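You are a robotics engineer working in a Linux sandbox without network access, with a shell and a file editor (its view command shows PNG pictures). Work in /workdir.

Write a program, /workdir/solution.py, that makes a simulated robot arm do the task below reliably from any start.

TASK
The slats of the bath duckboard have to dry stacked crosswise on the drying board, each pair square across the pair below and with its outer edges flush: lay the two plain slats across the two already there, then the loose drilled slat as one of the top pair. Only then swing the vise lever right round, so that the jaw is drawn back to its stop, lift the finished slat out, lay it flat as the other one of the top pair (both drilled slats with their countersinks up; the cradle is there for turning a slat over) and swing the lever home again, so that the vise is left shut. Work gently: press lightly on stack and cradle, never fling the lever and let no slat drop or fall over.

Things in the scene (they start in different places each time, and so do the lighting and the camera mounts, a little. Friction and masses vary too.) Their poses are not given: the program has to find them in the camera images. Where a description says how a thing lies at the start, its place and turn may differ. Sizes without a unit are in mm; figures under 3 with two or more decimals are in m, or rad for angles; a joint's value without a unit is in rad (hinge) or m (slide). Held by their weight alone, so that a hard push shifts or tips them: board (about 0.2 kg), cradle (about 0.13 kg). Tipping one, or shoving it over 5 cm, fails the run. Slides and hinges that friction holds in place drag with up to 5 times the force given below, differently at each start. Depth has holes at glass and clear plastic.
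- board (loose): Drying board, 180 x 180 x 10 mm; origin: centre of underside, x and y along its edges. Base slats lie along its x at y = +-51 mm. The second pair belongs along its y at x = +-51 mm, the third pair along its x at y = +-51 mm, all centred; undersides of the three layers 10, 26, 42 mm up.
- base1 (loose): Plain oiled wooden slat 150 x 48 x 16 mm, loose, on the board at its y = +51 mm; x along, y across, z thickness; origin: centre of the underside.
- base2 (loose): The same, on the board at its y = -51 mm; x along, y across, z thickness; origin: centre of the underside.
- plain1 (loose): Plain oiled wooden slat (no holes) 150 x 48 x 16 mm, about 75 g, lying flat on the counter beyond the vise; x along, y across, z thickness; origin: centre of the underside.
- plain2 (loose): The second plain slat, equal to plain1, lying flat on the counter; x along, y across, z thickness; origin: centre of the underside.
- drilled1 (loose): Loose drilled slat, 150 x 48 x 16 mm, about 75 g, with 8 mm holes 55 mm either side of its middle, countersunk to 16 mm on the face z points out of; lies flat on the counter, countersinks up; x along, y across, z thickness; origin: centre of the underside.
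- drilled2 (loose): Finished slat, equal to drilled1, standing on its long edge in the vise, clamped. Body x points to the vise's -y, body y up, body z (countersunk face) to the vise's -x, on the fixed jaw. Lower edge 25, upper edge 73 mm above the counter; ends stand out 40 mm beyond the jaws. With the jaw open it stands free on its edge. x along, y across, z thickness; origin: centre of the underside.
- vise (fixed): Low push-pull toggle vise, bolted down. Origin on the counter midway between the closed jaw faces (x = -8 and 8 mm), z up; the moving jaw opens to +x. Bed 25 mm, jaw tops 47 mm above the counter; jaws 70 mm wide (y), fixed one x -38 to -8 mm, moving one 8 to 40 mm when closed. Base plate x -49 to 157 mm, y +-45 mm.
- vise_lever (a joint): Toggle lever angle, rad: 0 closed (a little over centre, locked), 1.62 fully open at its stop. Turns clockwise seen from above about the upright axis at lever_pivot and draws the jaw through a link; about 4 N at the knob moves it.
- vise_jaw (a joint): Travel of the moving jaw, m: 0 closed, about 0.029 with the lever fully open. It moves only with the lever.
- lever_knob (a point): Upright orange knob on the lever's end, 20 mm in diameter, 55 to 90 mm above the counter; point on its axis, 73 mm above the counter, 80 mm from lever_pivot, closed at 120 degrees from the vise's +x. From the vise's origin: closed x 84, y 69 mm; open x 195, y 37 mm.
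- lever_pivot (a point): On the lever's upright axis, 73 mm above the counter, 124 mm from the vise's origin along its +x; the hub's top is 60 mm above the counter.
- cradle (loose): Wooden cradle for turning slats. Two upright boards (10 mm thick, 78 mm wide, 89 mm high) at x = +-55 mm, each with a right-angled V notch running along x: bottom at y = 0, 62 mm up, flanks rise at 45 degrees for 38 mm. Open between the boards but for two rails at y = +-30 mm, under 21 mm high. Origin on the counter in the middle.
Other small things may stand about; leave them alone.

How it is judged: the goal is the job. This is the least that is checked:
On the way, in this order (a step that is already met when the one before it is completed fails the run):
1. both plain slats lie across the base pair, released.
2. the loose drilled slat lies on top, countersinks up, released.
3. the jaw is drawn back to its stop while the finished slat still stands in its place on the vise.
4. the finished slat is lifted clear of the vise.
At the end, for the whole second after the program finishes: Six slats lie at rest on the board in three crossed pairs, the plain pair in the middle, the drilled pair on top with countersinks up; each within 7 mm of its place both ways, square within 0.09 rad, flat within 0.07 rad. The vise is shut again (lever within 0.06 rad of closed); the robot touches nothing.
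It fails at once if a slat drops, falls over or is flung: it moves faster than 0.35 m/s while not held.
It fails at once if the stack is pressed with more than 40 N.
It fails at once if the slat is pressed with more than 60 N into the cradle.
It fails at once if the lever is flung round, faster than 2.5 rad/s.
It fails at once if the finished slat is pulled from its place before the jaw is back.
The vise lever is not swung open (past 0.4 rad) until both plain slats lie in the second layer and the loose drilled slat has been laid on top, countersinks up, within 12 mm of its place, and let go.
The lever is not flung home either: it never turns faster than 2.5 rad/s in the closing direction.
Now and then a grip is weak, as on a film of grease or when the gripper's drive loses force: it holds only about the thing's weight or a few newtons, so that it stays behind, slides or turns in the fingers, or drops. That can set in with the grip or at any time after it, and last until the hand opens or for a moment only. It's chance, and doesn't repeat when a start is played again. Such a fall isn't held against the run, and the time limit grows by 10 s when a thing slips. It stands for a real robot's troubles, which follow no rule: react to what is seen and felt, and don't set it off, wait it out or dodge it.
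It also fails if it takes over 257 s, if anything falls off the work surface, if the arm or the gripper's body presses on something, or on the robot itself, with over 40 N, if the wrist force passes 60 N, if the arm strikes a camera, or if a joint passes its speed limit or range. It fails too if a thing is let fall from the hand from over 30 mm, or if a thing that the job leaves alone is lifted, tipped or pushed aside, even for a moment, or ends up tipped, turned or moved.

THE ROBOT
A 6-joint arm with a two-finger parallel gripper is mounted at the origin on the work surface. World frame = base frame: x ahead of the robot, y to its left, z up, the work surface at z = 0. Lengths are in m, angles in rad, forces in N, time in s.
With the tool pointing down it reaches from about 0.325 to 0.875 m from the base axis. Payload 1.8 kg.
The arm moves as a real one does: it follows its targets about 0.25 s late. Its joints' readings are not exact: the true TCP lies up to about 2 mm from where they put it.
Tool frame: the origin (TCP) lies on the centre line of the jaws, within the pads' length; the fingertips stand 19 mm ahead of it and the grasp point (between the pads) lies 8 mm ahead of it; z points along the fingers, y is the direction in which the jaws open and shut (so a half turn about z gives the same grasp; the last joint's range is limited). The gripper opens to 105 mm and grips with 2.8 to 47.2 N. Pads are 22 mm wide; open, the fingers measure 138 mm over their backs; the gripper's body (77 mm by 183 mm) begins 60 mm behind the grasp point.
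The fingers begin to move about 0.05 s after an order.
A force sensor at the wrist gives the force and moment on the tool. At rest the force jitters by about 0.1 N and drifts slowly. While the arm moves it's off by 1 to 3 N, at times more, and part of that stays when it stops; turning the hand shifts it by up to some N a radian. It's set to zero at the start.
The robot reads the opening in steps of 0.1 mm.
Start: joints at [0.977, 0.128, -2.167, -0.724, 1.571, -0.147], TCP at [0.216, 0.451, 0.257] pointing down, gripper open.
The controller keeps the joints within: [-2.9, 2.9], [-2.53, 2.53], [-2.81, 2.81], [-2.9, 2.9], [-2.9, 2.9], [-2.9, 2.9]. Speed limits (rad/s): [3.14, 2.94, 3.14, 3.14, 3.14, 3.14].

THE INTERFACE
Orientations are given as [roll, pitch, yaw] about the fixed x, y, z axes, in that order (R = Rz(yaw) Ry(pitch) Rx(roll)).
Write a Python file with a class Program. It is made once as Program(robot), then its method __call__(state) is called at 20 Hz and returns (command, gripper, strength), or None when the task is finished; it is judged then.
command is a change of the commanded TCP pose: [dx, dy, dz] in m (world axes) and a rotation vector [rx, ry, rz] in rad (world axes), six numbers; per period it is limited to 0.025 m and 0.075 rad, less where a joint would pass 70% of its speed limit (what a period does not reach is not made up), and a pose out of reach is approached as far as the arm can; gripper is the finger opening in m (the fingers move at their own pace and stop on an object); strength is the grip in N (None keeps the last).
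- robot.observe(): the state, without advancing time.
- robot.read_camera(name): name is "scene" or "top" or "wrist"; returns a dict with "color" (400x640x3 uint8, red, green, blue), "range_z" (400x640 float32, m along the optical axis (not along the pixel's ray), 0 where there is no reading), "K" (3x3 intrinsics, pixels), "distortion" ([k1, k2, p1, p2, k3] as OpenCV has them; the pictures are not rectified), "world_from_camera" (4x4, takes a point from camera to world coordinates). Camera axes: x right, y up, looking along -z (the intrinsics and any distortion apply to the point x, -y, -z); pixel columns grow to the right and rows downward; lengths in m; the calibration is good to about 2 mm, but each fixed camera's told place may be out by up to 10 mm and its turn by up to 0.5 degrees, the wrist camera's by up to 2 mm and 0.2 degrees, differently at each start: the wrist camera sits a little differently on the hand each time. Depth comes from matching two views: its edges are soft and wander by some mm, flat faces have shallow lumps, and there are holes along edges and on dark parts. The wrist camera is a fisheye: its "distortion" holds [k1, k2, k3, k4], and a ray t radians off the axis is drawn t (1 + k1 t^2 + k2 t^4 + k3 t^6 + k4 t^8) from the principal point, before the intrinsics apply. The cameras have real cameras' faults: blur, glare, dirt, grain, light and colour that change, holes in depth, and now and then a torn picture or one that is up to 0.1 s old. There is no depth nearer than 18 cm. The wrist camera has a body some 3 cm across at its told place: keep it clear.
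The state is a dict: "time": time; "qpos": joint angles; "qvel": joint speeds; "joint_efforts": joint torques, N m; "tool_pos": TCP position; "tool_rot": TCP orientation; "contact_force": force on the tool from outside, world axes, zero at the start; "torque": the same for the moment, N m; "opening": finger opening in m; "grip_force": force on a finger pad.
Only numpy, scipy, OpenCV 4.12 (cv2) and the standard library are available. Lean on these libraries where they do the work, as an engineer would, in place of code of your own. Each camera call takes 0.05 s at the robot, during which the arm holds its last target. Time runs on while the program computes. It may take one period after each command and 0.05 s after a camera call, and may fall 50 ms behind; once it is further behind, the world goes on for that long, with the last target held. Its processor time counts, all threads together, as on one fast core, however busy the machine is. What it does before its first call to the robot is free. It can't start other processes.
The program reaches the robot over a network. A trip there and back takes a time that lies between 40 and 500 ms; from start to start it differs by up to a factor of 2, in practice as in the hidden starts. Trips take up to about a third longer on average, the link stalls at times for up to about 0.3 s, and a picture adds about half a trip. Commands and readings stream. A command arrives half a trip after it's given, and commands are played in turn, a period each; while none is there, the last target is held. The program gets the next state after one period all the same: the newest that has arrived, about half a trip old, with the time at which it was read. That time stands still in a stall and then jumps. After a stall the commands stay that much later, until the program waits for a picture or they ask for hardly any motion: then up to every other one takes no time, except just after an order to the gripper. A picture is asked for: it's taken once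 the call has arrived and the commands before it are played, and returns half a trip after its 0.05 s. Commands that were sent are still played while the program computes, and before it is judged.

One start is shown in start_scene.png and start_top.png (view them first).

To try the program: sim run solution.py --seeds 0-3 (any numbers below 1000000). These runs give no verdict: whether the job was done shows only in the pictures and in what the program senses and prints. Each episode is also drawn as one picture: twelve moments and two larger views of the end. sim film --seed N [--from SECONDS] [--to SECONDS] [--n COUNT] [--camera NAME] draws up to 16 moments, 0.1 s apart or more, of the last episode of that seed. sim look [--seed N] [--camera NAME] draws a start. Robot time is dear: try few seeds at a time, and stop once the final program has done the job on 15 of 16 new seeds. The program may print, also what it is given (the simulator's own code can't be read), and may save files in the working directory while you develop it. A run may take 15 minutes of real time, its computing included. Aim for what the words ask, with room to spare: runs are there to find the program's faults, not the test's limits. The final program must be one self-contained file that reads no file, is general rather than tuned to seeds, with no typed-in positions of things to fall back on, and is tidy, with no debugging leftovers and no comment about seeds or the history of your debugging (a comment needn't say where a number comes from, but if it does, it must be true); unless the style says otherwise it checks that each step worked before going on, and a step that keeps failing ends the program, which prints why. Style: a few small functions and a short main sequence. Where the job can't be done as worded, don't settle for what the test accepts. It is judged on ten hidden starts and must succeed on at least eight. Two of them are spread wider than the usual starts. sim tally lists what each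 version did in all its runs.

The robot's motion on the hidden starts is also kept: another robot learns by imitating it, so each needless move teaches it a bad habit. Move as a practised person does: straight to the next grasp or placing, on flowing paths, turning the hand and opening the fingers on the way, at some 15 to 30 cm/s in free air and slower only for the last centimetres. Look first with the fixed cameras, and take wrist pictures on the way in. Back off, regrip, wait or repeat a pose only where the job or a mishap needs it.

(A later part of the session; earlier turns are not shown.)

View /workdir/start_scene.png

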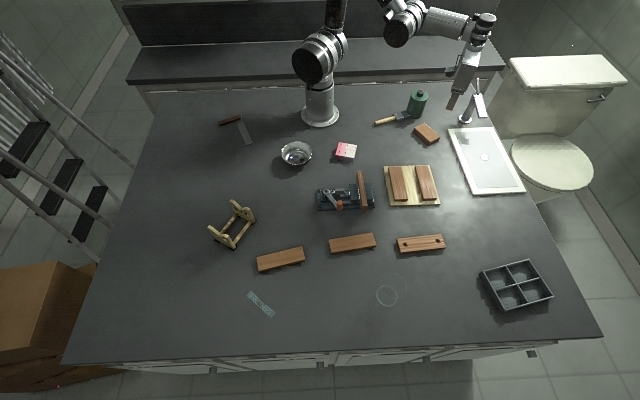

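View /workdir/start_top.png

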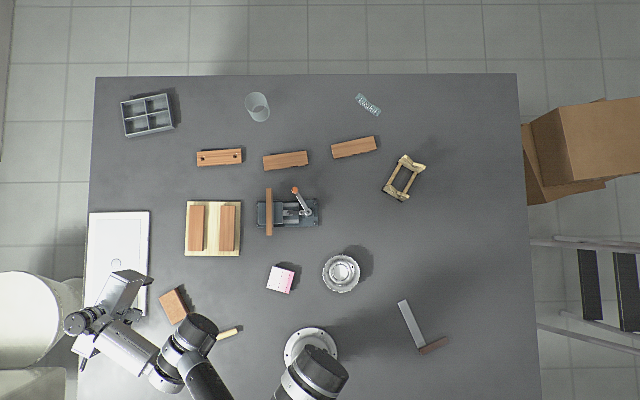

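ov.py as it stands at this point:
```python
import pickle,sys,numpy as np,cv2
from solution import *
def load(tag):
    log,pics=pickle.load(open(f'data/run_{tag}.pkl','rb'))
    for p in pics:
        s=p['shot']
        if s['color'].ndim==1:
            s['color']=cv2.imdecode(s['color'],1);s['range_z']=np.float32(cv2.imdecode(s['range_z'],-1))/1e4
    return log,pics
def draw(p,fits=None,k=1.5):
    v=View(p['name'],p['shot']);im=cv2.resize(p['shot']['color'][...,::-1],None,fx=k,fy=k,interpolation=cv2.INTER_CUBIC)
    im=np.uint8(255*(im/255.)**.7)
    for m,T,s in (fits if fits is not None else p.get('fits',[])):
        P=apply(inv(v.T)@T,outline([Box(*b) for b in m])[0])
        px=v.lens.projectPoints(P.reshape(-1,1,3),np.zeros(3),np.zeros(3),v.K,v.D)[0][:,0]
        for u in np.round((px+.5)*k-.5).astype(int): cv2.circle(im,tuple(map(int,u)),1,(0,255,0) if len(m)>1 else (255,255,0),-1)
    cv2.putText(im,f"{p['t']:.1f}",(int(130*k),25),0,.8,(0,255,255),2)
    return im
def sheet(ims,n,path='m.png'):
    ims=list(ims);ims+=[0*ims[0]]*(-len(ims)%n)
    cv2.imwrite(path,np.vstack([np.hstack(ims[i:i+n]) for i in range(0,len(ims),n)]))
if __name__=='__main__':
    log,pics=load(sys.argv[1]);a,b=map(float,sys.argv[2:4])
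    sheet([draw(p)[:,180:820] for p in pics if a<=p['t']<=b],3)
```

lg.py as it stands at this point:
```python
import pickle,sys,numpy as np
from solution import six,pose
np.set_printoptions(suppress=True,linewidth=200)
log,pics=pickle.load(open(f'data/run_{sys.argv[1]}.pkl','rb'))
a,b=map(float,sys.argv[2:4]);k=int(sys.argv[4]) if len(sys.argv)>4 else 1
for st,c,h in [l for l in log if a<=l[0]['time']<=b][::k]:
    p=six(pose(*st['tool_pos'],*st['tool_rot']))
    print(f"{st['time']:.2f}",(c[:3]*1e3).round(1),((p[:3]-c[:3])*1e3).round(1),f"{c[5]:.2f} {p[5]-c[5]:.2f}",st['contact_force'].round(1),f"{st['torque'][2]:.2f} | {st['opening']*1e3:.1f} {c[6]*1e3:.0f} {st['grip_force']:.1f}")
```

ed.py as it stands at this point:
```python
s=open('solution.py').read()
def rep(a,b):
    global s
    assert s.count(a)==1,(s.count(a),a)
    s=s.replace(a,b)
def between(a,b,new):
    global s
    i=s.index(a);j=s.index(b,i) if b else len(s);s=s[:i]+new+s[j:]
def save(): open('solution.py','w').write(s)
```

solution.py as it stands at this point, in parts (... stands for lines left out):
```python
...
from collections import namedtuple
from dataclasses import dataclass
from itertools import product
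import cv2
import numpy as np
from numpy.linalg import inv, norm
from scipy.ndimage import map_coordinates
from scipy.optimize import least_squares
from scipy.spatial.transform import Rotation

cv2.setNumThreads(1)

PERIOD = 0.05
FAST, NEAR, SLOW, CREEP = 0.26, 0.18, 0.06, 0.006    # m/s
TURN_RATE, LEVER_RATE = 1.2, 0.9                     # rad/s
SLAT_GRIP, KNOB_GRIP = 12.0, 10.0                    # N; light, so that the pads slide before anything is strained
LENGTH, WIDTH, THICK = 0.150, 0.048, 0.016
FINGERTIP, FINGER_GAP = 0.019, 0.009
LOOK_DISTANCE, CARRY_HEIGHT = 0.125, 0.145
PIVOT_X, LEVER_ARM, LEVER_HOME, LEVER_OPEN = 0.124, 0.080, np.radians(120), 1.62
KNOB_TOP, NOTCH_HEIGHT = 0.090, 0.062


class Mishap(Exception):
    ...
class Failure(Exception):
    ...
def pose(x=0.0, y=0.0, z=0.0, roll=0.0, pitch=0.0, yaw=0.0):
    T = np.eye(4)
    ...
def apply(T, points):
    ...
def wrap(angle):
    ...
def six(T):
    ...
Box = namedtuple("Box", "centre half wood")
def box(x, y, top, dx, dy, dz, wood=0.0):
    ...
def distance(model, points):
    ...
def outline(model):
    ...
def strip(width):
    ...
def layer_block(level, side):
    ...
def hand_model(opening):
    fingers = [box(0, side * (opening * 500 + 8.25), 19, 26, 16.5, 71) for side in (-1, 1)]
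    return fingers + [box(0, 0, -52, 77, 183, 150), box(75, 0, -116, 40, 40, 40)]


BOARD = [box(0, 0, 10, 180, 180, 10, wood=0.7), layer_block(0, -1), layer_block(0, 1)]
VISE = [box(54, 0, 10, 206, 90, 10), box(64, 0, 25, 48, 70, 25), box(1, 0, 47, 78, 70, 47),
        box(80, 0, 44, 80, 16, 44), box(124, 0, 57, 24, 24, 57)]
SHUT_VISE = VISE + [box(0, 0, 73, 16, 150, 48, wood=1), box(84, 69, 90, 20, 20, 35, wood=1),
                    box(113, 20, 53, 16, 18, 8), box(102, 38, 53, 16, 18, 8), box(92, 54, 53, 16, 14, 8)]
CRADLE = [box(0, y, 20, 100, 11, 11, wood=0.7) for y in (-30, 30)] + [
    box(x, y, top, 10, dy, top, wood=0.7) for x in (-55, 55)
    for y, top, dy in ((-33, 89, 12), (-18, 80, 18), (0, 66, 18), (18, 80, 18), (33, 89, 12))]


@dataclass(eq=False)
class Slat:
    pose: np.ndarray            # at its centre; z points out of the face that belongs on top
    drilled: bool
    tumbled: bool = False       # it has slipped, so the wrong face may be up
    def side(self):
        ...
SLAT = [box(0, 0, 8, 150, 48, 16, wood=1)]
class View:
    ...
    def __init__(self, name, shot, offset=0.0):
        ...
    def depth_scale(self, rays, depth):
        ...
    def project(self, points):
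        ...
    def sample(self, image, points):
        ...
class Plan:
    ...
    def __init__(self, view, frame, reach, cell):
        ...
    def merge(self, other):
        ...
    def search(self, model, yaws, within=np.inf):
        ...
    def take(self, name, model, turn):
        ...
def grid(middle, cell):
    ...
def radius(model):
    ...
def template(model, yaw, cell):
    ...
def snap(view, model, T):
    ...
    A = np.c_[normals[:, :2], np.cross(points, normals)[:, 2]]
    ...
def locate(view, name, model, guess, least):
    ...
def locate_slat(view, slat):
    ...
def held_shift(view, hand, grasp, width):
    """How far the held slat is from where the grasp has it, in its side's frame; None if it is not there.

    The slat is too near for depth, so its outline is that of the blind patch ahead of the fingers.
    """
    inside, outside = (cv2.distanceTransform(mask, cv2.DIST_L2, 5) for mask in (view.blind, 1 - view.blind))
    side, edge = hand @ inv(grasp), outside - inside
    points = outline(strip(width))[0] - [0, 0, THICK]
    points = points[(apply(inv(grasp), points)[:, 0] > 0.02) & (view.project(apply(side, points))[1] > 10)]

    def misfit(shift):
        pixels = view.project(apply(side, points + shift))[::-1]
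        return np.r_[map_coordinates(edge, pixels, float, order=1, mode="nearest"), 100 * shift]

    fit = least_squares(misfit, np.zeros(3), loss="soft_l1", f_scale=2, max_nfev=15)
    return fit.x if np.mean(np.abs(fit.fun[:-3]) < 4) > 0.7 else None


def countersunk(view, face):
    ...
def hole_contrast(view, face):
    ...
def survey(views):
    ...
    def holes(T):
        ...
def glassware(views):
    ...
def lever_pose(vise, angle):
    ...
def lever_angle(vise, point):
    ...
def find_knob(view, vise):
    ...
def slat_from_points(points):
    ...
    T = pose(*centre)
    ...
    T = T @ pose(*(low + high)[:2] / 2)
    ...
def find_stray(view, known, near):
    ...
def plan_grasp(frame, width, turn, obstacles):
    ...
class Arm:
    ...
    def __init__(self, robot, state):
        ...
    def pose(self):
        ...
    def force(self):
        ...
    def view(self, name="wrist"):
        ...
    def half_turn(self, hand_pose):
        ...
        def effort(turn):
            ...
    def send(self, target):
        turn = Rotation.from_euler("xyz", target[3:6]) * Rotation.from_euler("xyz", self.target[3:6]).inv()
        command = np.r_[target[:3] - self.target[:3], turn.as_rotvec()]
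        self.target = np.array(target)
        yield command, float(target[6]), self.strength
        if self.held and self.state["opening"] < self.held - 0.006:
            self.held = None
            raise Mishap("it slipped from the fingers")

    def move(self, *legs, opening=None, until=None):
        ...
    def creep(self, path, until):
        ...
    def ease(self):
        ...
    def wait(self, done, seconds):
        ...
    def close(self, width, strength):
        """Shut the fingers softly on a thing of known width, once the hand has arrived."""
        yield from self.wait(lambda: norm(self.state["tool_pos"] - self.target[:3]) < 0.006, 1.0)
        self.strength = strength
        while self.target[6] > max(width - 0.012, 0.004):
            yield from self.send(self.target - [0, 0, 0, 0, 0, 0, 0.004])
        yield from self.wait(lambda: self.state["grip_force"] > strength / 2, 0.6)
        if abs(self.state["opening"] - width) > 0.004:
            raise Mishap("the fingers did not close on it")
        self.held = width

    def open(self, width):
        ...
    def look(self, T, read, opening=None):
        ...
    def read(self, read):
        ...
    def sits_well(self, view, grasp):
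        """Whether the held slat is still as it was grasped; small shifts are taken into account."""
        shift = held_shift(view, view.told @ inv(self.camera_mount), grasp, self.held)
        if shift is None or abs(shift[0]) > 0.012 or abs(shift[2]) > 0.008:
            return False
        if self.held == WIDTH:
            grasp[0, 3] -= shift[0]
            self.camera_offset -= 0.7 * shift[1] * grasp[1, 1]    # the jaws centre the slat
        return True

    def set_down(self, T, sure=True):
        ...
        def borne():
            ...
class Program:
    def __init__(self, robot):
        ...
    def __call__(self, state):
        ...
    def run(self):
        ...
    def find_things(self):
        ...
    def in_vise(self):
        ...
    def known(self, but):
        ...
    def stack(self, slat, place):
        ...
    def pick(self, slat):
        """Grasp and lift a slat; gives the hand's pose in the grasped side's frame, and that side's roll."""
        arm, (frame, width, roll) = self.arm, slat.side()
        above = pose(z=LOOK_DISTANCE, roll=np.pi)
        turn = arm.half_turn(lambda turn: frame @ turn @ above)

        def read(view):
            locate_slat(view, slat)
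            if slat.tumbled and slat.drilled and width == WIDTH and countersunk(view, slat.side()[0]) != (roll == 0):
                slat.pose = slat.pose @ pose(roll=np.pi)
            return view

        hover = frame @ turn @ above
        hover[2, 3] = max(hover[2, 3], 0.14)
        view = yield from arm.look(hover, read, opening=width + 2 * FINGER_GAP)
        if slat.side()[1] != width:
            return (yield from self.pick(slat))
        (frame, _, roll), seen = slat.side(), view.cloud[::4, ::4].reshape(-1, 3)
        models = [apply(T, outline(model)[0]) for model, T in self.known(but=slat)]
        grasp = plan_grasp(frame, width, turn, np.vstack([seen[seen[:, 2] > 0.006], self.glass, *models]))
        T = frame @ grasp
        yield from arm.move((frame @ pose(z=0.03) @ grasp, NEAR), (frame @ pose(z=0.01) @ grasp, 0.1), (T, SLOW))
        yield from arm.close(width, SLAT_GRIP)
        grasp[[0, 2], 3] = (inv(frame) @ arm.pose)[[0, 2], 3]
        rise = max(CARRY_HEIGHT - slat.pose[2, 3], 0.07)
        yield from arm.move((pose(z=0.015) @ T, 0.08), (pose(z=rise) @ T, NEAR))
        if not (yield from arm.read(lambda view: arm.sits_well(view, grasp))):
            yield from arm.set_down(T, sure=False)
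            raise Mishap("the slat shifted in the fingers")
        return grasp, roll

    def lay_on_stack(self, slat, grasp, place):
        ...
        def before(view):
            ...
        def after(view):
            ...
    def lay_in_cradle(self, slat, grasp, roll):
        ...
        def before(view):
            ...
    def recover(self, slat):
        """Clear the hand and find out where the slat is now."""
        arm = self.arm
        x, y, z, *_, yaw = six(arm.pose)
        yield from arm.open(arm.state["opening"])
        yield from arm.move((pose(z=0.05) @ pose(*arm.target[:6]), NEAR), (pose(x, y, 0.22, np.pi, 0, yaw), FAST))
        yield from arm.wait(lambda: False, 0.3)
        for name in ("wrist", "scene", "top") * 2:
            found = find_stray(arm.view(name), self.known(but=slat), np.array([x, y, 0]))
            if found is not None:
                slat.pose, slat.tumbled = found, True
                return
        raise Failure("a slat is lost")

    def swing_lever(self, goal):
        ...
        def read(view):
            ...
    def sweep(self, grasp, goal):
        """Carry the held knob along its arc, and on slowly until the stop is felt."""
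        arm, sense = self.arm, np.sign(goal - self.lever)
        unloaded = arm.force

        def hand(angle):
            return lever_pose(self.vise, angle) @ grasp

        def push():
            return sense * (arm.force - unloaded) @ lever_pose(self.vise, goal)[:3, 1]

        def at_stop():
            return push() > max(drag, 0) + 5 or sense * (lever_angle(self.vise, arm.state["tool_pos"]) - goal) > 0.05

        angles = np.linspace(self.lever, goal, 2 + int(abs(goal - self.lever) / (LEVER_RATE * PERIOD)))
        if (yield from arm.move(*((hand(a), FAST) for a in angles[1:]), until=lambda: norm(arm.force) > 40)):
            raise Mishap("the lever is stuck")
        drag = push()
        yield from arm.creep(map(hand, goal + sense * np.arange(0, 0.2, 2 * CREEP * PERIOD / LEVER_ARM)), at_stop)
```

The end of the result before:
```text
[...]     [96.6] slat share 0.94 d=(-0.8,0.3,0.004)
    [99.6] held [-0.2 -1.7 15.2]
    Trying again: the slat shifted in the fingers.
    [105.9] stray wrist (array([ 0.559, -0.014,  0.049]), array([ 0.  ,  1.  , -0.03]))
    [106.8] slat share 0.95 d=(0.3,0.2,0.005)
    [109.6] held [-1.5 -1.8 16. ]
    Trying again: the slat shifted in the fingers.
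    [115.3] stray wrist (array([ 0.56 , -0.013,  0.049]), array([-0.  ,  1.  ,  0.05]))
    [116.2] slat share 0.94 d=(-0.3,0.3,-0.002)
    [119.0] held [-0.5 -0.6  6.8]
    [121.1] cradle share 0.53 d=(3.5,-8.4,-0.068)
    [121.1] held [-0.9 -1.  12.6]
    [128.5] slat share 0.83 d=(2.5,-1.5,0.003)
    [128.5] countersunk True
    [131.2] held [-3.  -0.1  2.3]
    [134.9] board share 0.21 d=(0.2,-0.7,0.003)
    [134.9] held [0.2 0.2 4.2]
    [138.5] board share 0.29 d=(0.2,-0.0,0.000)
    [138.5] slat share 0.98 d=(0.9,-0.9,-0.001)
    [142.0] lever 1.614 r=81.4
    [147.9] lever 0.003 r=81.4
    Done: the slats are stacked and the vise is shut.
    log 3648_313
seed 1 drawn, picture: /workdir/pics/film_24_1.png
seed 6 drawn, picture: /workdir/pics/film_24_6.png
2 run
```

```bash
cd /workdir; cat > t9.py <<'E'
from ov import *
ims=[]
for tag,ts in (('3689_149',(30.1,39.9,57.3,97.2)),('3648_313',(12.4,90.0))):
  log,pics=load(tag)
  for p in pics:
    if round(p['t'],1) in ts:
        v=View('wrist',p['shot']);im=draw(p,k=1)
        c,_=cv2.findContours(v.blind,cv2.RETR_LIST,cv2.CHAIN_APPROX_NONE);cv2.drawContours(im,c,-1,(0,255,0),1);ims.append(im)
sheet(ims,3)
E
python3 t9.py; python3 lg.py 3648_313 5.6 8.3 2; echo;python3 lg.py 3648_313 55.3 56.8 2; echo; python3 lg.py 3648_313 48 51.3 2;echo; python3 lg.py 3648_313 143.8 147 2
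```

View /workdir/m.png

```text
5.60 [671.4 -42.1  26.1] [ 1.1 -3.7 18.4] 1.63 -0.01 [-1.6  0.1  0.4] -0.02 | 66.0 66 0.0
5.70 [671.4 -42.1  26. ] [ 0.3 -1.7 10. ] 1.63 -0.00 [-1.8  0.7  0.3] -0.03 | 66.0 66 0.0
5.80 [671.4 -42.1  26. ] [-0.4 -0.5  4.6] 1.63 -0.00 [-2.1  0.2  0. ] -0.03 | 66.0 62 0.0
5.90 [671.4 -42.1  26. ] [-0.6  0.1  2.1] 1.63 -0.00 [-1.4  0.4 -0.1] -0.02 | 65.8 54 0.0
6.00 [671.4 -42.1  26. ] [-0.5  0.4  1.4] 1.63 -0.00 [-1.4  0.3  0. ] -0.02 | 59.6 46 0.0
6.10 [671.4 -42.1  26. ] [-0.5  0.5  1.1] 1.63 -0.00 [-1.6  0.3  0.2] -0.03 | 51.8 38 0.0
6.20 [671.4 -42.1  26.1] [-0.4  0.5  0.9] 1.63 -0.00 [-2.   0.4  2.1] -0.03 | 47.9 34 12.0
6.30 [671.4 -42.1  27.6] [-0.4  0.5 -0.6] 1.63 0.00 [-2.2  0.4  3.6] -0.03 | 47.9 34 12.0
6.40 [671.4 -42.1  32.3] [-0.5  0.6 -5.6] 1.63 0.00 [-1.4  0.4  0.5] -0.02 | 48.0 34 2.6
6.50 [671.4 -42.1  41.3] [ -0.6   0.6 -14.7] 1.63 0.00 [-1.5  0.2  0.1] -0.02 | 48.0 34 2.2
6.60 [671.4 -42.1  54.8] [ -0.6   0.6 -28.2] 1.63 0.00 [-1.4  0.3  0.2] -0.02 | 48.0 34 2.2
6.70 [671.4 -42.1  71.5] [ -1.    0.7 -43.5] 1.63 0.00 [-1.7  0.6 -1.6] -0.02 | 48.0 34 2.2
6.80 [671.4 -42.1  80.2] [  0.1   0.5 -42.9] 1.63 0.00 [-1.   0.4  0.3] -0.02 | 40.4 58 0.0
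6.90 [671.4 -42.1  80.2] [  2.4   0.1 -26.9] 1.63 0.00 [-1.4 -0.9 -0.1] -0.03 | 35.2 58 0.0
7.00 [671.4 -42.1  80.4] [ 4.  -0.2 -9.8] 1.63 0.00 [-2.   0.   0.9] -0.03 | 48.1 58 0.0
7.10 [671.4 -42.1  83.8] [ 3.7 -0.2 -3.4] 1.63 0.00 [-1.7  0.5  1. ] -0.02 | 57.1 58 0.0
7.20 [671.4 -42.1  93.9] [  2.1   0.1 -12.2] 1.63 0.00 [-1.2  0.1  0.1] -0.03 | 58.3 58 0.0
7.30 [671.4 -42.1 109.5] [  0.4   0.4 -28.9] 1.63 0.00 [-1.4  0.4  0.4] -0.02 | 58.4 58 0.0
7.40 [671.4 -42.1 128. ] [ -0.5   0.5 -45. ] 1.63 0.00 [-1.1  0.6  0. ] -0.02 | 58.4 58 0.0
7.50 [671.4 -42.  150.1] [ -1.    0.5 -58.3] 1.63 -0.00 [-1.3 -0.3 -1.2] -0.02 | 58.4 58 0.0
7.60 [671.4 -41.9 175.1] [ -1.7   0.5 -69.6] 1.63 -0.00 [-1.8 -0.2 -0.6] -0.03 | 58.4 58 0.0
7.70 [671.5 -41.8 198.9] [ -3.7   0.7 -77.7] 1.63 -0.00 [-1.4  0.7 -0. ] -0.02 | 58.4 58 0.0
7.80 [671.5 -41.7 214.5] [ -4.1   0.7 -73.4] 1.63 0.00 [-1.5  0.2 -0.2] -0.02 | 58.4 58 0.0
7.90 [671.5 -41.7 219.7] [ -3.5   0.6 -55.2] 1.63 -0.00 [-1.6  0.1  0.6] -0.03 | 58.4 58 0.0
8.00 [671.5 -41.6 220. ] [ -2.9   0.5 -32.7] 1.63 -0.00 [-1.1  0.  -0.2] -0.03 | 58.4 58 0.0
8.10 [671.5 -41.6 220. ] [ -2.6   0.4 -15.4] 1.63 -0.00 [-2.  -0.7  0.4] -0.03 | 58.4 58 0.0
8.20 [671.5 -41.6 220. ] [-2.2  0.4 -6.1] 1.63 -0.00 [-1.5  0.   0.6] -0.02 | 58.4 58 0.0
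8.30 [671.5 -41.8 219.7] [-1.5  0.4 -2.7] 1.63 -0.00 [-1.6  0.2 -0.1] -0.02 | 58.4 58 0.0

55.31 [558.3 -12.   74. ] [-0.1  0.5  6.8] -0.02 0.00 [ 1.9 -2.2 -0. ] 0.10 | 34.0 34 0.0
55.41 [558.3 -12.   74. ] [0.  0.5 3.4] -0.02 0.00 [ 1.4 -2.4  0. ] 0.10 | 34.0 26 0.0
55.51 [558.3 -12.   74. ] [0.3 0.5 2.3] -0.02 0.00 [ 1.7 -2.1 -0.1] 0.09 | 31.1 18 0.0
55.61 [558.3 -12.   74. ] [0.5 0.4 2. ] -0.02 0.00 [ 1.7 -2.5  0.1] 0.10 | 23.8 10 0.0
55.71 [558.3 -12.   74. ] [0.7 0.  2. ] -0.02 0.00 [ -0.6 -11.9   4.1] 0.11 | 16.0 2 10.0
55.81 [558.3 -12.   74.5] [0.8 0.  1.5] -0.02 0.00 [ -1.3 -11.6   4.1] 0.08 | 16.0 2 12.0
55.91 [558.3 -12.   77.5] [ 0.8  0.  -1.4] -0.02 0.00 [ -1.2 -11.5   4. ] 0.08 | 16.0 2 12.0
56.01 [558.3 -12.   84.2] [ 0.8  0.  -8.2] -0.02 0.00 [ -1.2 -11.4   4. ] 0.09 | 16.0 2 12.0
56.11 [558.3 -12.   95.7] [  0.8   0.  -19.7] -0.02 0.00 [ -1.2 -11.7   4. ] 0.09 | 16.0 2 12.0
56.21 [558.3 -12.  111.6] [  0.7   0.1 -35.3] -0.02 0.00 [  2.9 -11.5  -2. ] 0.12 | 16.0 2 12.0
56.31 [558.3 -12.  129.5] [ -0.4   0.3 -49.6] -0.02 0.00 [  2.3 -11.   -2.3] 0.12 | 16.0 2 12.0
56.41 [558.3 -12.  147.3] [ -1.    0.6 -57.9] -0.02 0.00 [ 2.4 -3.7 -0.7] 0.11 | 15.8 2 12.0
56.51 [558.3 -12.  155.2] [ -2.1   0.9 -52.6] -0.02 0.00 [ 1.9 -2.4  0.7] 0.10 | 6.2 24 0.0
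56.61 [558.3 -12.  155.2] [ -4.    1.3 -37.6] -0.02 0.00 [ 1.8 -2.3 -0.3] 0.09 | 2.9 24 0.0
56.71 [558.3 -12.  155.4] [ -3.4   1.1 -21.3] -0.02 0.00 [ 2.4 -2.5  1.4] 0.10 | 15.8 24 0.0

48.02 [ 633.3 -105.6   81. ] [-3.   7.8  1.7] 0.40 0.11 [ 1.7 -7.7  1. ] 0.10 | 19.8 8 10.0
48.12 [ 635.7 -112.    81. ] [-5.4 14.3  1.7] 0.31 0.18 [ 4.  -6.6  0.9] 0.16 | 19.8 8 10.0
48.22 [ 637.5 -118.8   81. ] [-6.9 21.1  1.5] 0.22 0.24 [ 0.9 -3.3 11.3] 0.18 | 19.8 8 10.0
48.33 [ 638.8 -125.7   81. ] [-7.  26.8  1.2] 0.14 0.27 [-10.2  -5.   10.3] 0.09 | 19.8 8 10.0
48.42 [ 639.4 -132.6   81. ] [-5.4 29.2  1.1] 0.05 0.29 [-5.6 -3.7  9.6] 0.14 | 19.8 8 10.0
48.52 [ 639.4 -139.6   81. ] [-3.1 30.3  1.2] -0.04 0.30 [-0.8 -3.2  7.5] 0.21 | 19.8 8 10.0
48.62 [ 638.9 -146.6   81. ] [-0.6 31.1  1.3] -0.13 0.30 [ 4.1 -1.3  3.1] 0.22 | 19.8 8 10.0
48.73 [ 637.7 -153.5   81. ] [ 1.8 31.9  1.3] -0.21 0.30 [ 6.4 -0.3  3.1] 0.21 | 19.8 8 10.0
48.83 [ 635.9 -160.2   81. ] [ 4.3 32.3  1.3] -0.30 0.30 [11.4 -0.2 -2.6] 0.16 | 19.8 8 10.0
48.92 [ 633.5 -166.8   81. ] [ 7.  32.5  1.4] -0.39 0.31 [17.9 -0.1 -6.4] 0.10 | 19.8 8 10.0
49.02 [ 630.6 -173.1   81. ] [ 9.4 32.1  1.5] -0.48 0.31 [19.9 -0.9 -6.2] 0.07 | 19.8 8 10.0
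49.12 [ 627.1 -179.2   81. ] [11.7 31.1  1.7] -0.57 0.31 [20.2 -3.2 -5.7] 0.09 | 19.8 8 10.0
49.23 [ 623.1 -184.9   81. ] [14.  29.8  1.8] -0.65 0.30 [20.7 -4.9 -3.9] 0.10 | 19.8 8 10.0
49.33 [ 618.6 -190.3   81. ] [16.6 28.1  1.7] -0.74 0.30 [11.8 -3.3  0.9] 0.05 | 19.8 8 10.0
49.42 [ 613.7 -195.2   81. ] [19.2 26.5  1.4] -0.83 0.30 [ 2.1 -1.2 18. ] 0.11 | 19.8 8 10.0
49.52 [ 608.3 -199.7   81. ] [21.5 24.8  0.9] -0.92 0.30 [ 3.5 -3.2 18.6] 0.14 | 19.8 8 10.0
49.62 [ 602.7 -203.7   81. ] [23.3 22.7  1.1] -1.00 0.30 [12.2 -8.9  9.9] 0.10 | 19.8 8 10.0
49.73 [ 597.9 -206.6   81. ] [23.5 19.6  1. ] -1.07 0.28 [ 13.1 -11.7   8.2] 0.08 | 19.8 8 10.0
49.83 [ 595.5 -208.    81. ] [20.7 15.4  1.1] -1.11 0.23 [ 15.6 -14.1   6.3] 0.11 | 19.8 8 10.0
49.92 [ 595.1 -208.2   81. ] [15.7 11.   1. ] -1.11 0.15 [ 14.  -16.6   5.2] 0.11 | 19.8 8 10.0
50.02 [ 594.5 -208.5   81. ] [11.6  7.7  1. ] -1.12 0.10 [ 13.4 -17.4   5.5] 0.11 | 19.8 8 10.0
50.12 [ 593.4 -209.    81. ] [9.6 6.2 0.9] -1.14 0.07 [ 11.3 -17.1   6.1] 0.11 | 19.8 8 10.0
50.23 [ 592.4 -209.5   81. ] [9.2 5.7 1. ] -1.15 0.06 [ 10.5 -17.1   7. ] 0.11 | 19.8 8 10.0
50.33 [ 591.3 -210.    81. ] [9.2 5.5 1. ] -1.17 0.06 [ 10.7 -17.4   7.3] 0.12 | 19.8 8 10.0
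50.42 [ 590.2 -210.4   81. ] [9.2 5.4 0.9] -1.18 0.06 [ 10.4 -17.8   7.1] 0.11 | 19.8 8 10.0
50.52 [ 589.  -210.9   81. ] [9.2 5.2 0.9] -1.20 0.06 [ 10.7 -18.2   7. ] 0.09 | 19.8 8 10.0
50.62 [ 587.9 -211.3   81. ] [9.2 5.  0.9] -1.21 0.06 [  9.9 -18.5   6.8] 0.13 | 19.8 8 10.0
50.73 [ 586.8 -211.7   81. ] [9.2 4.9 0.9] -1.23 0.06 [  9.7 -19.2   7.3] 0.14 | 19.8 8 10.0
50.83 [ 585.7 -212.1   81. ] [9.1 4.8 0.9] -1.24 0.06 [  9.4 -19.1   6.9] 0.13 | 19.8 8 10.0
50.92 [ 594.3 -207.3   82. ] [0. 0. 0.] -1.20 0.00 [ 23.3 -17.1  -2.4] 0.04 | 19.8 8 10.0
51.02 [ 594.3 -207.3   82. ] [-0.4  0.3 -0. ] -1.20 -0.01 [ 25.5 -14.6  -2.3] 0.05 | 20.2 40 10.0
51.12 [ 594.3 -207.3   82.1] [-2.3  1.2 -1.7] -1.20 -0.02 [-0.5 -4.3 -1.7] 0.16 | 25.9 40 0.0
51.23 [ 594.1 -207.2   84. ] [-2.5  1.3 -3.8] -1.20 -0.01 [ 0.5 -4.9 -0.4] 0.16 | 37.8 40 0.0

143.80 [ 595.6 -207.9   81. ] [0.4 0.1 1.8] -1.11 -0.00 [-0.8 -6.1  1.1] 0.19 | 19.8 8 10.1
143.90 [ 596.8 -207.2   81. ] [-0.8 -0.6  1.7] -1.09 -0.02 [-2.  -4.6  3.7] 0.21 | 19.8 8 10.0
144.00 [ 600.6 -205.    81. ] [-4.5 -2.8  1.7] -1.03 -0.07 [-2.3 -4.2  5.4] 0.21 | 19.8 8 10.0
144.10 [ 606.1 -201.3   81. ] [-9.9 -6.4  1.7] -0.95 -0.15 [-1.3 -4.   7.3] 0.13 | 19.8 8 10.0
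144.20 [ 611.7 -196.9   81. ] [-15.3 -10.8   1.6] -0.86 -0.22 [ 0.4 -4.4 13.1] 0.03 | 19.8 8 10.0
144.30 [ 617. -192.   81.] [-19.2 -15.3   1.3] -0.77 -0.27 [-6.1  4.4 12.9] 0.11 | 19.8 8 10.0
144.40 [ 621.7 -186.7   81. ] [-20.  -18.6   1.1] -0.68 -0.29 [-5.7  3.7 13.2] 0.11 | 19.8 8 10.0
144.50 [ 625.9 -180.9   81. ] [-19.2 -20.9   1.1] -0.59 -0.30 [-4.9  1.3 12. ] 0.07 | 19.8 8 10.0
144.60 [ 629.7 -174.8   81. ] [-17.7 -22.9   1.2] -0.50 -0.31 [-2.7 -0.1 11.4] 0.01 | 19.8 8 10.0
144.70 [ 632.8 -168.4   81. ] [-16.  -24.7   1.1] -0.41 -0.31 [-1.  -2.6  8.5] -0.01 | 19.8 8 10.0
144.79 [ 635.4 -161.7   81. ] [-14.4 -26.7   1.1] -0.32 -0.32 [ 2.2 -3.9  5.3] -0.04 | 19.8 8 10.0
144.90 [ 637.3 -154.8   81. ] [-12.  -27.7   1.2] -0.23 -0.31 [ 5.  -5.5  3.6] 0.01 | 19.8 8 10.0
145.00 [ 638.7 -147.8   81. ] [ -9.8 -28.9   1.2] -0.14 -0.31 [ 8.4 -8.9 -0.3] 0.04 | 19.8 8 10.0
145.10 [ 639.4 -140.7   81. ] [ -7.4 -30.    1.3] -0.05 -0.31 [ 11.8 -10.1  -3.2] 0.10 | 19.8 8 10.0
145.20 [ 639.4 -133.5   81. ] [ -5.  -30.7   1.3] 0.04 -0.31 [ 17.  -12.7  -8. ] 0.16 | 19.8 8 10.0
145.30 [ 638.9 -126.4   81. ] [ -2.5 -30.9   1.4] 0.13 -0.31 [ 17.3 -10.   -4.9] 0.14 | 19.8 8 10.0
145.40 [ 637.6 -119.4   81. ] [  0.4 -30.9   1.4] 0.22 -0.31 [12.5 -7.4 -1.3] 0.16 | 19.8 8 10.0
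145.50 [ 635.8 -112.5   81. ] [  3.4 -30.9   1.2] 0.31 -0.31 [-5.5 -3.6 13.5] 0.09 | 19.8 8 10.0
145.60 [ 633.4 -105.8   81. ] [  6.1 -30.7   0.4] 0.39 -0.31 [-0.1 -4.3 17.4] 0.08 | 19.8 8 10.0
145.70 [ 631.1 -100.6   81. ] [  8.  -28.9   0.1] 0.47 -0.29 [ 3.6 -2.4 16.6] 0.06 | 19.8 8 10.0
145.80 [629.9 -98.   81. ] [  8.2 -24.1   0.2] 0.50 -0.24 [10.5 -1.9 11.9] 0.13 | 19.8 8 10.0
145.90 [629.6 -97.6  81. ] [  6.7 -17.6   0.2] 0.51 -0.16 [12.6 -0.7 11. ] 0.17 | 19.8 8 10.0
146.00 [629.3 -97.1  81. ] [  5.2 -12.6   0.2] 0.51 -0.10 [12.3 -0.1 10.9] 0.17 | 19.8 8 10.0
146.10 [628.7 -96.   81. ] [  4.4 -10.2   0.2] 0.53 -0.07 [11.6 -0.2 11.3] 0.18 | 19.8 8 10.0
146.20 [628.1 -95.   81. ] [ 4.3 -9.5  0.1] 0.54 -0.06 [11.3  0.8 12.1] 0.15 | 19.8 8 10.0
146.30 [627.5 -94.   81. ] [ 4.4 -9.4  0.2] 0.56 -0.06 [10.9  1.3 11.8] 0.13 | 19.8 8 10.0
146.40 [626.9 -93.   81. ] [ 4.5 -9.3  0.1] 0.57 -0.06 [11.2  1.6 11.4] 0.12 | 19.8 8 10.0
146.50 [626.2 -92.   81. ] [ 4.6 -9.1  0.2] 0.59 -0.06 [11.6  2.1 11. ] 0.14 | 19.8 8 10.0
146.60 [625.5 -91.   81. ] [ 4.7 -9.   0.1] 0.60 -0.06 [12.3  2.3 11.1] 0.15 | 19.8 8 10.0
146.70 [624.8 -90.   81. ] [ 4.8 -8.9  0.1] 0.62 -0.06 [11.3  2.1 11.4] 0.16 | 19.8 8 10.0
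146.80 [629.1 -98.2  81.2] [0. 0. 0.] 0.58 0.00 [19.1 -4.7  2.6] 0.10 | 19.8 8 10.0
146.90 [629.1 -98.2  81.2] [-0.2 -0.   0.1] 0.58 0.01 [24.  -8.4 -0.6] 0.17 | 19.9 40 10.0
147.00 [629.1 -98.2  81.3] [-2.   0.5 -1.6] 0.58 0.02 [ 0.9 -0.5 -1.7] 0.04 | 25.3 40 0.0
```

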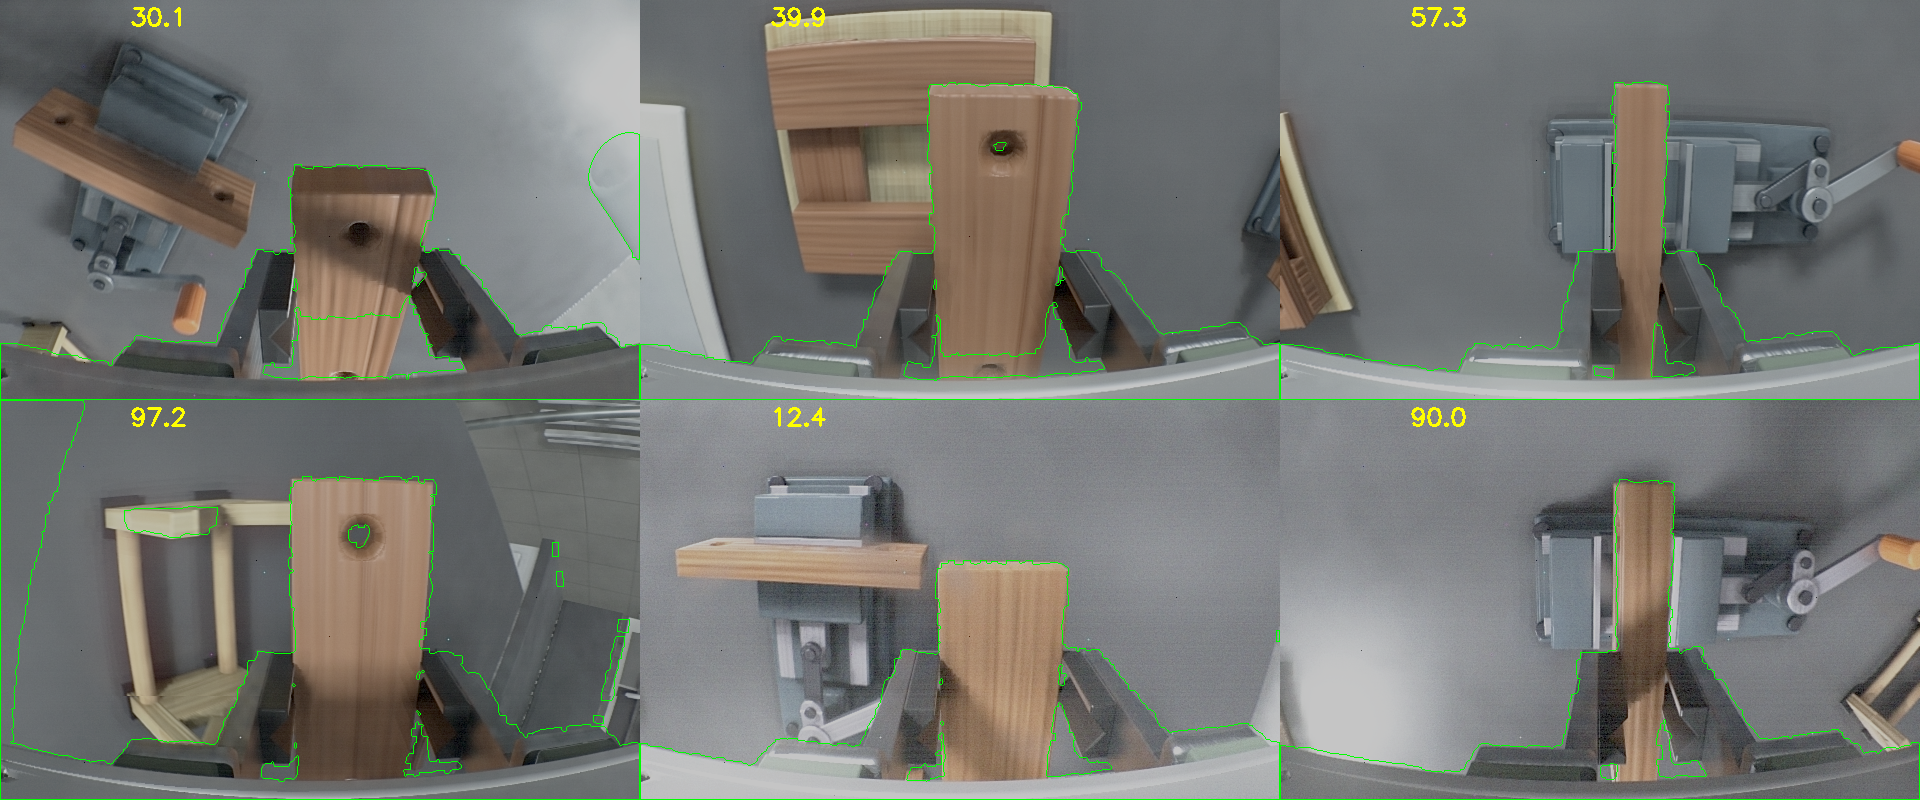

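```bash
cd /workdir; python3 - <<'E'
from ed import *
rep('''    side, edge = hand @ inv(grasp), outside - inside
    points = outline(strip(width))[0] - [0, 0, THICK]
''','''    side, edge = hand @ inv(grasp), outside - inside + 1    # the patch is about a pixel too wide
    points, normals = outline(strip(width))
    facing = ((apply(inv(side), view.T[:3, 3]) - points) * normals).sum(1) > 0
    points[:, 2] = np.where(facing, -THICK, 0)
''')
rep('''abs(shift[2]) > 0.008:
            return False
        if self.held == WIDTH:
            grasp[0, 3] -= shift[0]
''','''abs(shift[2]) > 0.009 * WIDTH / self.held:
            return False
        if abs(shift[0]) > 0.003:
            grasp[0, 3] -= shift[0]
        if self.held == WIDTH:
''')
rep("    tumbled: bool = False       # it has slipped, so the wrong face may be up","    mishaps: int = 0            # after one, the wrong face may be up")
rep("slat.pose, slat.tumbled = found, True","slat.pose, slat.mishaps = found, slat.mishaps + 1")
rep("if slat.tumbled and","if slat.mishaps and")
rep("        if not (yield from arm.read(lambda view: arm.sits_well(view, grasp))):","        if not (yield from arm.read(lambda view: arm.sits_well(view, grasp))) and slat.mishaps < 3:")
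rep("SLAT_GRIP, KNOB_GRIP = 12.0, 10.0 ","SLAT_GRIP, KNOB_GRIP = 12.0, 7.0  ")
rep('''        if self.held and self.state["opening"] < self.held - 0.006:''','''        if self.held and self.state["opening"] > self.held + 0.003:    # forced apart
            self.strength = min(self.strength + 2, 25.0)
        if self.held and self.state["opening"] < self.held - 0.006:''')
rep('''        yield from arm.close(width, SLAT_GRIP)
        grasp[[0, 2], 3] = (inv(frame) @ arm.pose)[[0, 2], 3]
''','''        strain = yield from arm.close(width, SLAT_GRIP)
        grasp[[0, 2], 3] = (inv(frame) @ arm.pose)[[0, 2], 3]
        T = pose(*strain[:2] / ARM_STIFFNESS) @ T
''')
rep("(pose(z=0.015) @ T, 0.08), (pose(z=rise)","(pose(z=0.004) @ T, 0.04), (pose(z=0.015) @ T, 0.1), (pose(z=rise)")
rep('''of known width, once the hand has arrived."""''','''of known width; gives the force that this puts on the hand."""''')
rep("        self.strength = strength\n","        self.strength, unloaded = strength, self.force\n")
rep("        self.held = width\n","        self.held = width\n        return self.force - unloaded\n")
rep("LENGTH, WIDTH, THICK =","ARM_STIFFNESS = 6000.0                               # N/m\nLENGTH, WIDTH, THICK =")
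rep("np.linspace(self.lever, goal, 2 +","np.linspace(self.lever, goal + sense * 0.04, 2 +")
rep("np.arange(0, 0.2, 2","np.arange(0.04, 0.24, 2")
rep("> 0.08\n","> 0.12\n")
save()
E
cat > t10.py <<'E'
from ov import *
for tag,G in (('3689_149',{30.1:(.0374,.0098,-.4),32.6:(.0374,.0098,-.4),39.9:(.0038,.0088,-.2),40.9:(.0038,.0088,-.2),57.3:0,65.3:0,86.6:0,97.2:1,101.:1,6.5:1}),('3648_313',{12.4:(.03,.01,0),15.4:(.03,.01,0),37.6:1,90.:0,71.:0,99.6:0,131.2:1})):
  log,pics=load(tag);M=inv(pose(*log[0][0]['tool_pos'],*log[0][0]['tool_rot']))
  d=pickle.load(open('data/s1.pkl' if tag[:4]=='3689' else 'data/s6.pkl','rb'));M=M@d['wrist']['world_from_camera']
  for p in pics:
    g=G.get(round(p['t'],1))
    if g is None: continue
    v=View('wrist',p['shot']);H=v.told@inv(M)
    for tu in ((0,np.pi) if g not in (0,1) else (0,)):
        if g in (0,1): gr=pose(z=.0085 if g else .003,roll=np.pi)
        else: gr=pose(g[0],0,g[1]+.0015,pitch=-g[2])@pose(yaw=tu)@pose(roll=np.pi)
        r=held_shift(v,H,gr,WIDTH if g else THICK);print(round(p['t'],1),g,tu,r if r is None else (r*1e3).round(1))
E
python3 t10.py
cat > inj.py <<'E'
VERBOSE=False
_done={}
def inject(p,state,out):
    a=p.arm;t=state["time"]
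    if any(t<e for e in _done.values()): return out[0],a.target[6]+.03,out[2]
    if a.held and a.held!=.02:
        for k,(cond) in enumerate(DROPS):
            if k not in _done and cond(p,state["tool_pos"]):
                _done[k]=t+.2;_say("INJECT",k,state["tool_pos"].round(3));break
    return out
_v=lambda p,x:norm((x-apply(p.vise,[.06,0,0]))[:2])
_b=lambda p,x:norm((x-p.board[:3,3])[:2])
_c=lambda p,x:norm((x-p.cradle[:3,3])[:2])
E
cat solution.py hooks.py inj.py > dev.py; cat >> dev.py <<'E'
DROPS=[lambda p,x:len(p.pile)==3 and _b(p,x)<.1,
 lambda p,x:len(p.pile)==4 and _v(p,x)<.11 and x[2]>.14,
 lambda p,x:len(p.pile)==5 and _b(p,x)<.17 and x[2]>.14,
 lambda p,x:len(p.pile)==6 and _c(p,x)<.2 and x[2]>.14]
E
sim run dev.py --seeds 20,21
```

```text
6.5 1 0 [-0.7  1.3 -1.6]
30.1 (0.0374, 0.0098, -0.4) 0 [-0.7  1.4 -0.6]
30.1 (0.0374, 0.0098, -0.4) 3.141592653589793 None
32.6 (0.0374, 0.0098, -0.4) 0 [-0.5  1.9 -1. ]
32.6 (0.0374, 0.0098, -0.4) 3.141592653589793 None
39.9 (0.0038, 0.0088, -0.2) 0 [-0.4  1.4  0.6]
39.9 (0.0038, 0.0088, -0.2) 3.141592653589793 [ 4.1 -1.4 17.6]
40.9 (0.0038, 0.0088, -0.2) 0 [-0.7  1.5 -0.4]
40.9 (0.0038, 0.0088, -0.2) 3.141592653589793 [ 4.  -1.7 16.6]
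57.3 0 0 [0.2 2.2 5. ]
65.3 0 0 [0.5 1.9 3.6]
86.6 0 0 [0.  2.1 4.2]
97.2 1 0 [1.5 1.1 5.4]
101.0 1 0 [1.5 1.2 2.8]
12.4 (0.03, 0.01, 0) 0 [-1.8 -0.2 -1.2]
12.4 (0.03, 0.01, 0) 3.141592653589793 [52.8  0.2 -3.3]
15.4 (0.03, 0.01, 0) 0 [-1.9  0.3  0. ]
15.4 (0.03, 0.01, 0) 3.141592653589793 [49.6  0.6 -4. ]
37.6 1 0 [ 0.1 -0.5  0.1]
71.0 0 0 [0.3 0.4 7.4]
90.0 0 0 [ 0.2  1.9 15. ]
99.6 0 0 [-0.9  0.8 11.3]
131.2 1 0 [2.9 0.1 0.1]
seed 20: ran (88.98 s, 1.37 s of it while the program computed)
  peaks (forces smoothed over 0.04 s; joint_speed as a share of its limit): {'wrist_N': 12.48, 'joint_speed': 0.53}
  printed:
    [6.4] held [ 0.4 -0.1 -6.4]
    [7.6] INJECT 0 [0.422 0.296 0.168]
    Trying again: it slipped from the fingers.
    [9.3] stray wrist (array([0.349, 0.339, 0.034]), array([-0.  ,  0.01,  1.  ]))
    [10.3] grasp [0.0038 0.     0.0088] lean -0.2
    [21.3] grasp [0.0074 0.     0.0098] lean -0.39
    [26.1] INJECT 1 [0.538 0.055 0.168]
    Trying again: it slipped from the fingers.
    [28.1] stray wrist (array([0.508, 0.144, 0.084]), array([-0.2 ,  0.02,  0.98]))
    [29.1] grasp [-0.0038  0.      0.0088] lean 0.2
    [33.6] held [-0.4 -0.  -4.6]
    [44.4] INJECT 2 [0.455 0.242 0.18 ]
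    Trying again: it slipped from the fingers.
    [46.2] stray wrist (array([0.426, 0.227, 0.02 ]), array([0.  , 0.55, 0.84]))
    [47.6] countersunk False
    [49.7] LOCATE FAILED slat 0.23
    [49.9] LOCATE FAILED slat 0.27
    [50.2] LOCATE FAILED slat 0.27
    Trying again: the slat is not where it was expected.
    [52.3] stray wrist (array([0.425, 0.228, 0.019]), array([-0.  ,  0.55,  0.84]))
    [54.0] countersunk False
    Trying again: there is no room for the hand at the slat.
    [55.7] stray wrist (array([0.426, 0.228, 0.019]), array([0.01, 0.57, 0.82]))
    [57.0] countersunk False
    [59.1] LOCATE FAILED slat 0.3
    [59.4] LOCATE FAILED slat 0.25
    [59.7] LOCATE FAILED slat 0.26
    Trying again: the slat is not where it was expected.
    [61.7] stray wrist (array([0.426, 0.227, 0.02 ]), array([-0.01,  0.53,  0.85]))
    [63.4] countersunk False
    Trying again: there is no room for the hand at the slat.
    [65.1] stray wrist (array([0.426, 0.227, 0.019]), array([-0.01,  0.55,  0.83]))
    [66.5] countersunk False
    [68.6] LOCATE FAILED slat 0.27
    [68.8] LOCATE FAILED slat 0.24
    [69.1] LOCATE FAILED slat 0.27
    Trying again: the slat is not where it was expected.
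    [71.2] stray wrist (array([0.425, 0.229, 0.019]), array([-0.  ,  0.55,  0.83]))
    [72.8] countersunk False
    [74.9] LOCATE FAILED slat 0.21
    [75.2] LOCATE FAILED slat 0.27
    [75.5] LOCATE FAILED slat 0.25
    Trying again: the slat is not where it was expected.
    [77.5] stray wrist (array([0.426, 0.228, 0.019]), array([-0.01,  0.55,  0.84]))
    [79.2] countersunk False
    Trying again: there is no room for the hand at the slat.
    [80.9] stray wrist (array([0.426, 0.227, 0.019]), array([-0.  ,  0.57,  0.82]))
    [82.3] countersunk False
    [84.4] LOCATE FAILED slat 0.3
    [84.7] LOCATE FAILED slat 0.3
    [85.0] LOCATE FAILED slat 0.25
    Trying again: the slat is not where it was expected.
    [87.0] stray wrist (array([0.426, 0.227, 0.02 ]), array([-0.01,  0.53,  0.85]))
    Stopped: a slat could not be brought to its place.
    log 3702_201
seed 21: stopped at 77.64 s: the force at the wrist passed 60 N (77.64 s, 0.84 s of it while the program computed)
  peaks (forces smoothed over 0.04 s; joint_speed as a share of its limit): {'wrist_N': 60.41, 'joint_speed': 0.71}
  printed:
    [9.0] INJECT 0 [0.573 0.198 0.175]
    Trying again: it slipped from the fingers.
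    [10.7] stray wrist (array([0.587, 0.267, 0.034]), array([ 0., -0.,  1.]))
    [27.0] INJECT 1 [ 0.528 -0.025  0.168]
    Trying again: it slipped from the fingers.
    [28.9] stray wrist (array([0.613, 0.05 , 0.008]), array([-0., -0.,  1.]))
    [30.6] grasp [0.0038 0.     0.0088] lean -0.2
    [33.8] held [ 0.2  0.3 -4.3]
    [43.9] INJECT 2 [0.677 0.18  0.155]
    Trying again: it slipped from the fingers.
    [45.8] stray wrist (array([0.706, 0.173, 0.008]), array([-0.,  0.,  1.]))
    [47.0] countersunk True
    [57.7] lever -0.005 r=81.6
    [63.3] lever 1.627 r=82.8
    [68.0] held [-1.  -0.7  6.6]
    [69.0] INJECT 3 [ 0.431 -0.009  0.198]
    Trying again: it slipped from the fingers.
    [70.9] stray wrist (array([ 0.427, -0.124,  0.024]), array([-0.01,  0.83,  0.56]))
    [72.6] countersunk True
    Trying again: there is no room for the hand at the slat.
    [74.6] stray wrist (array([ 0.426, -0.124,  0.024]), array([-0.06,  0.84,  0.55]))
    [76.3] grasp [0.0524 0.     0.0068] lean -0.39
seed 20 drawn, picture: /workdir/pics/film_26_20.png
seed 21 drawn, picture: /workdir/pics/film_26_21.png
2 run
```

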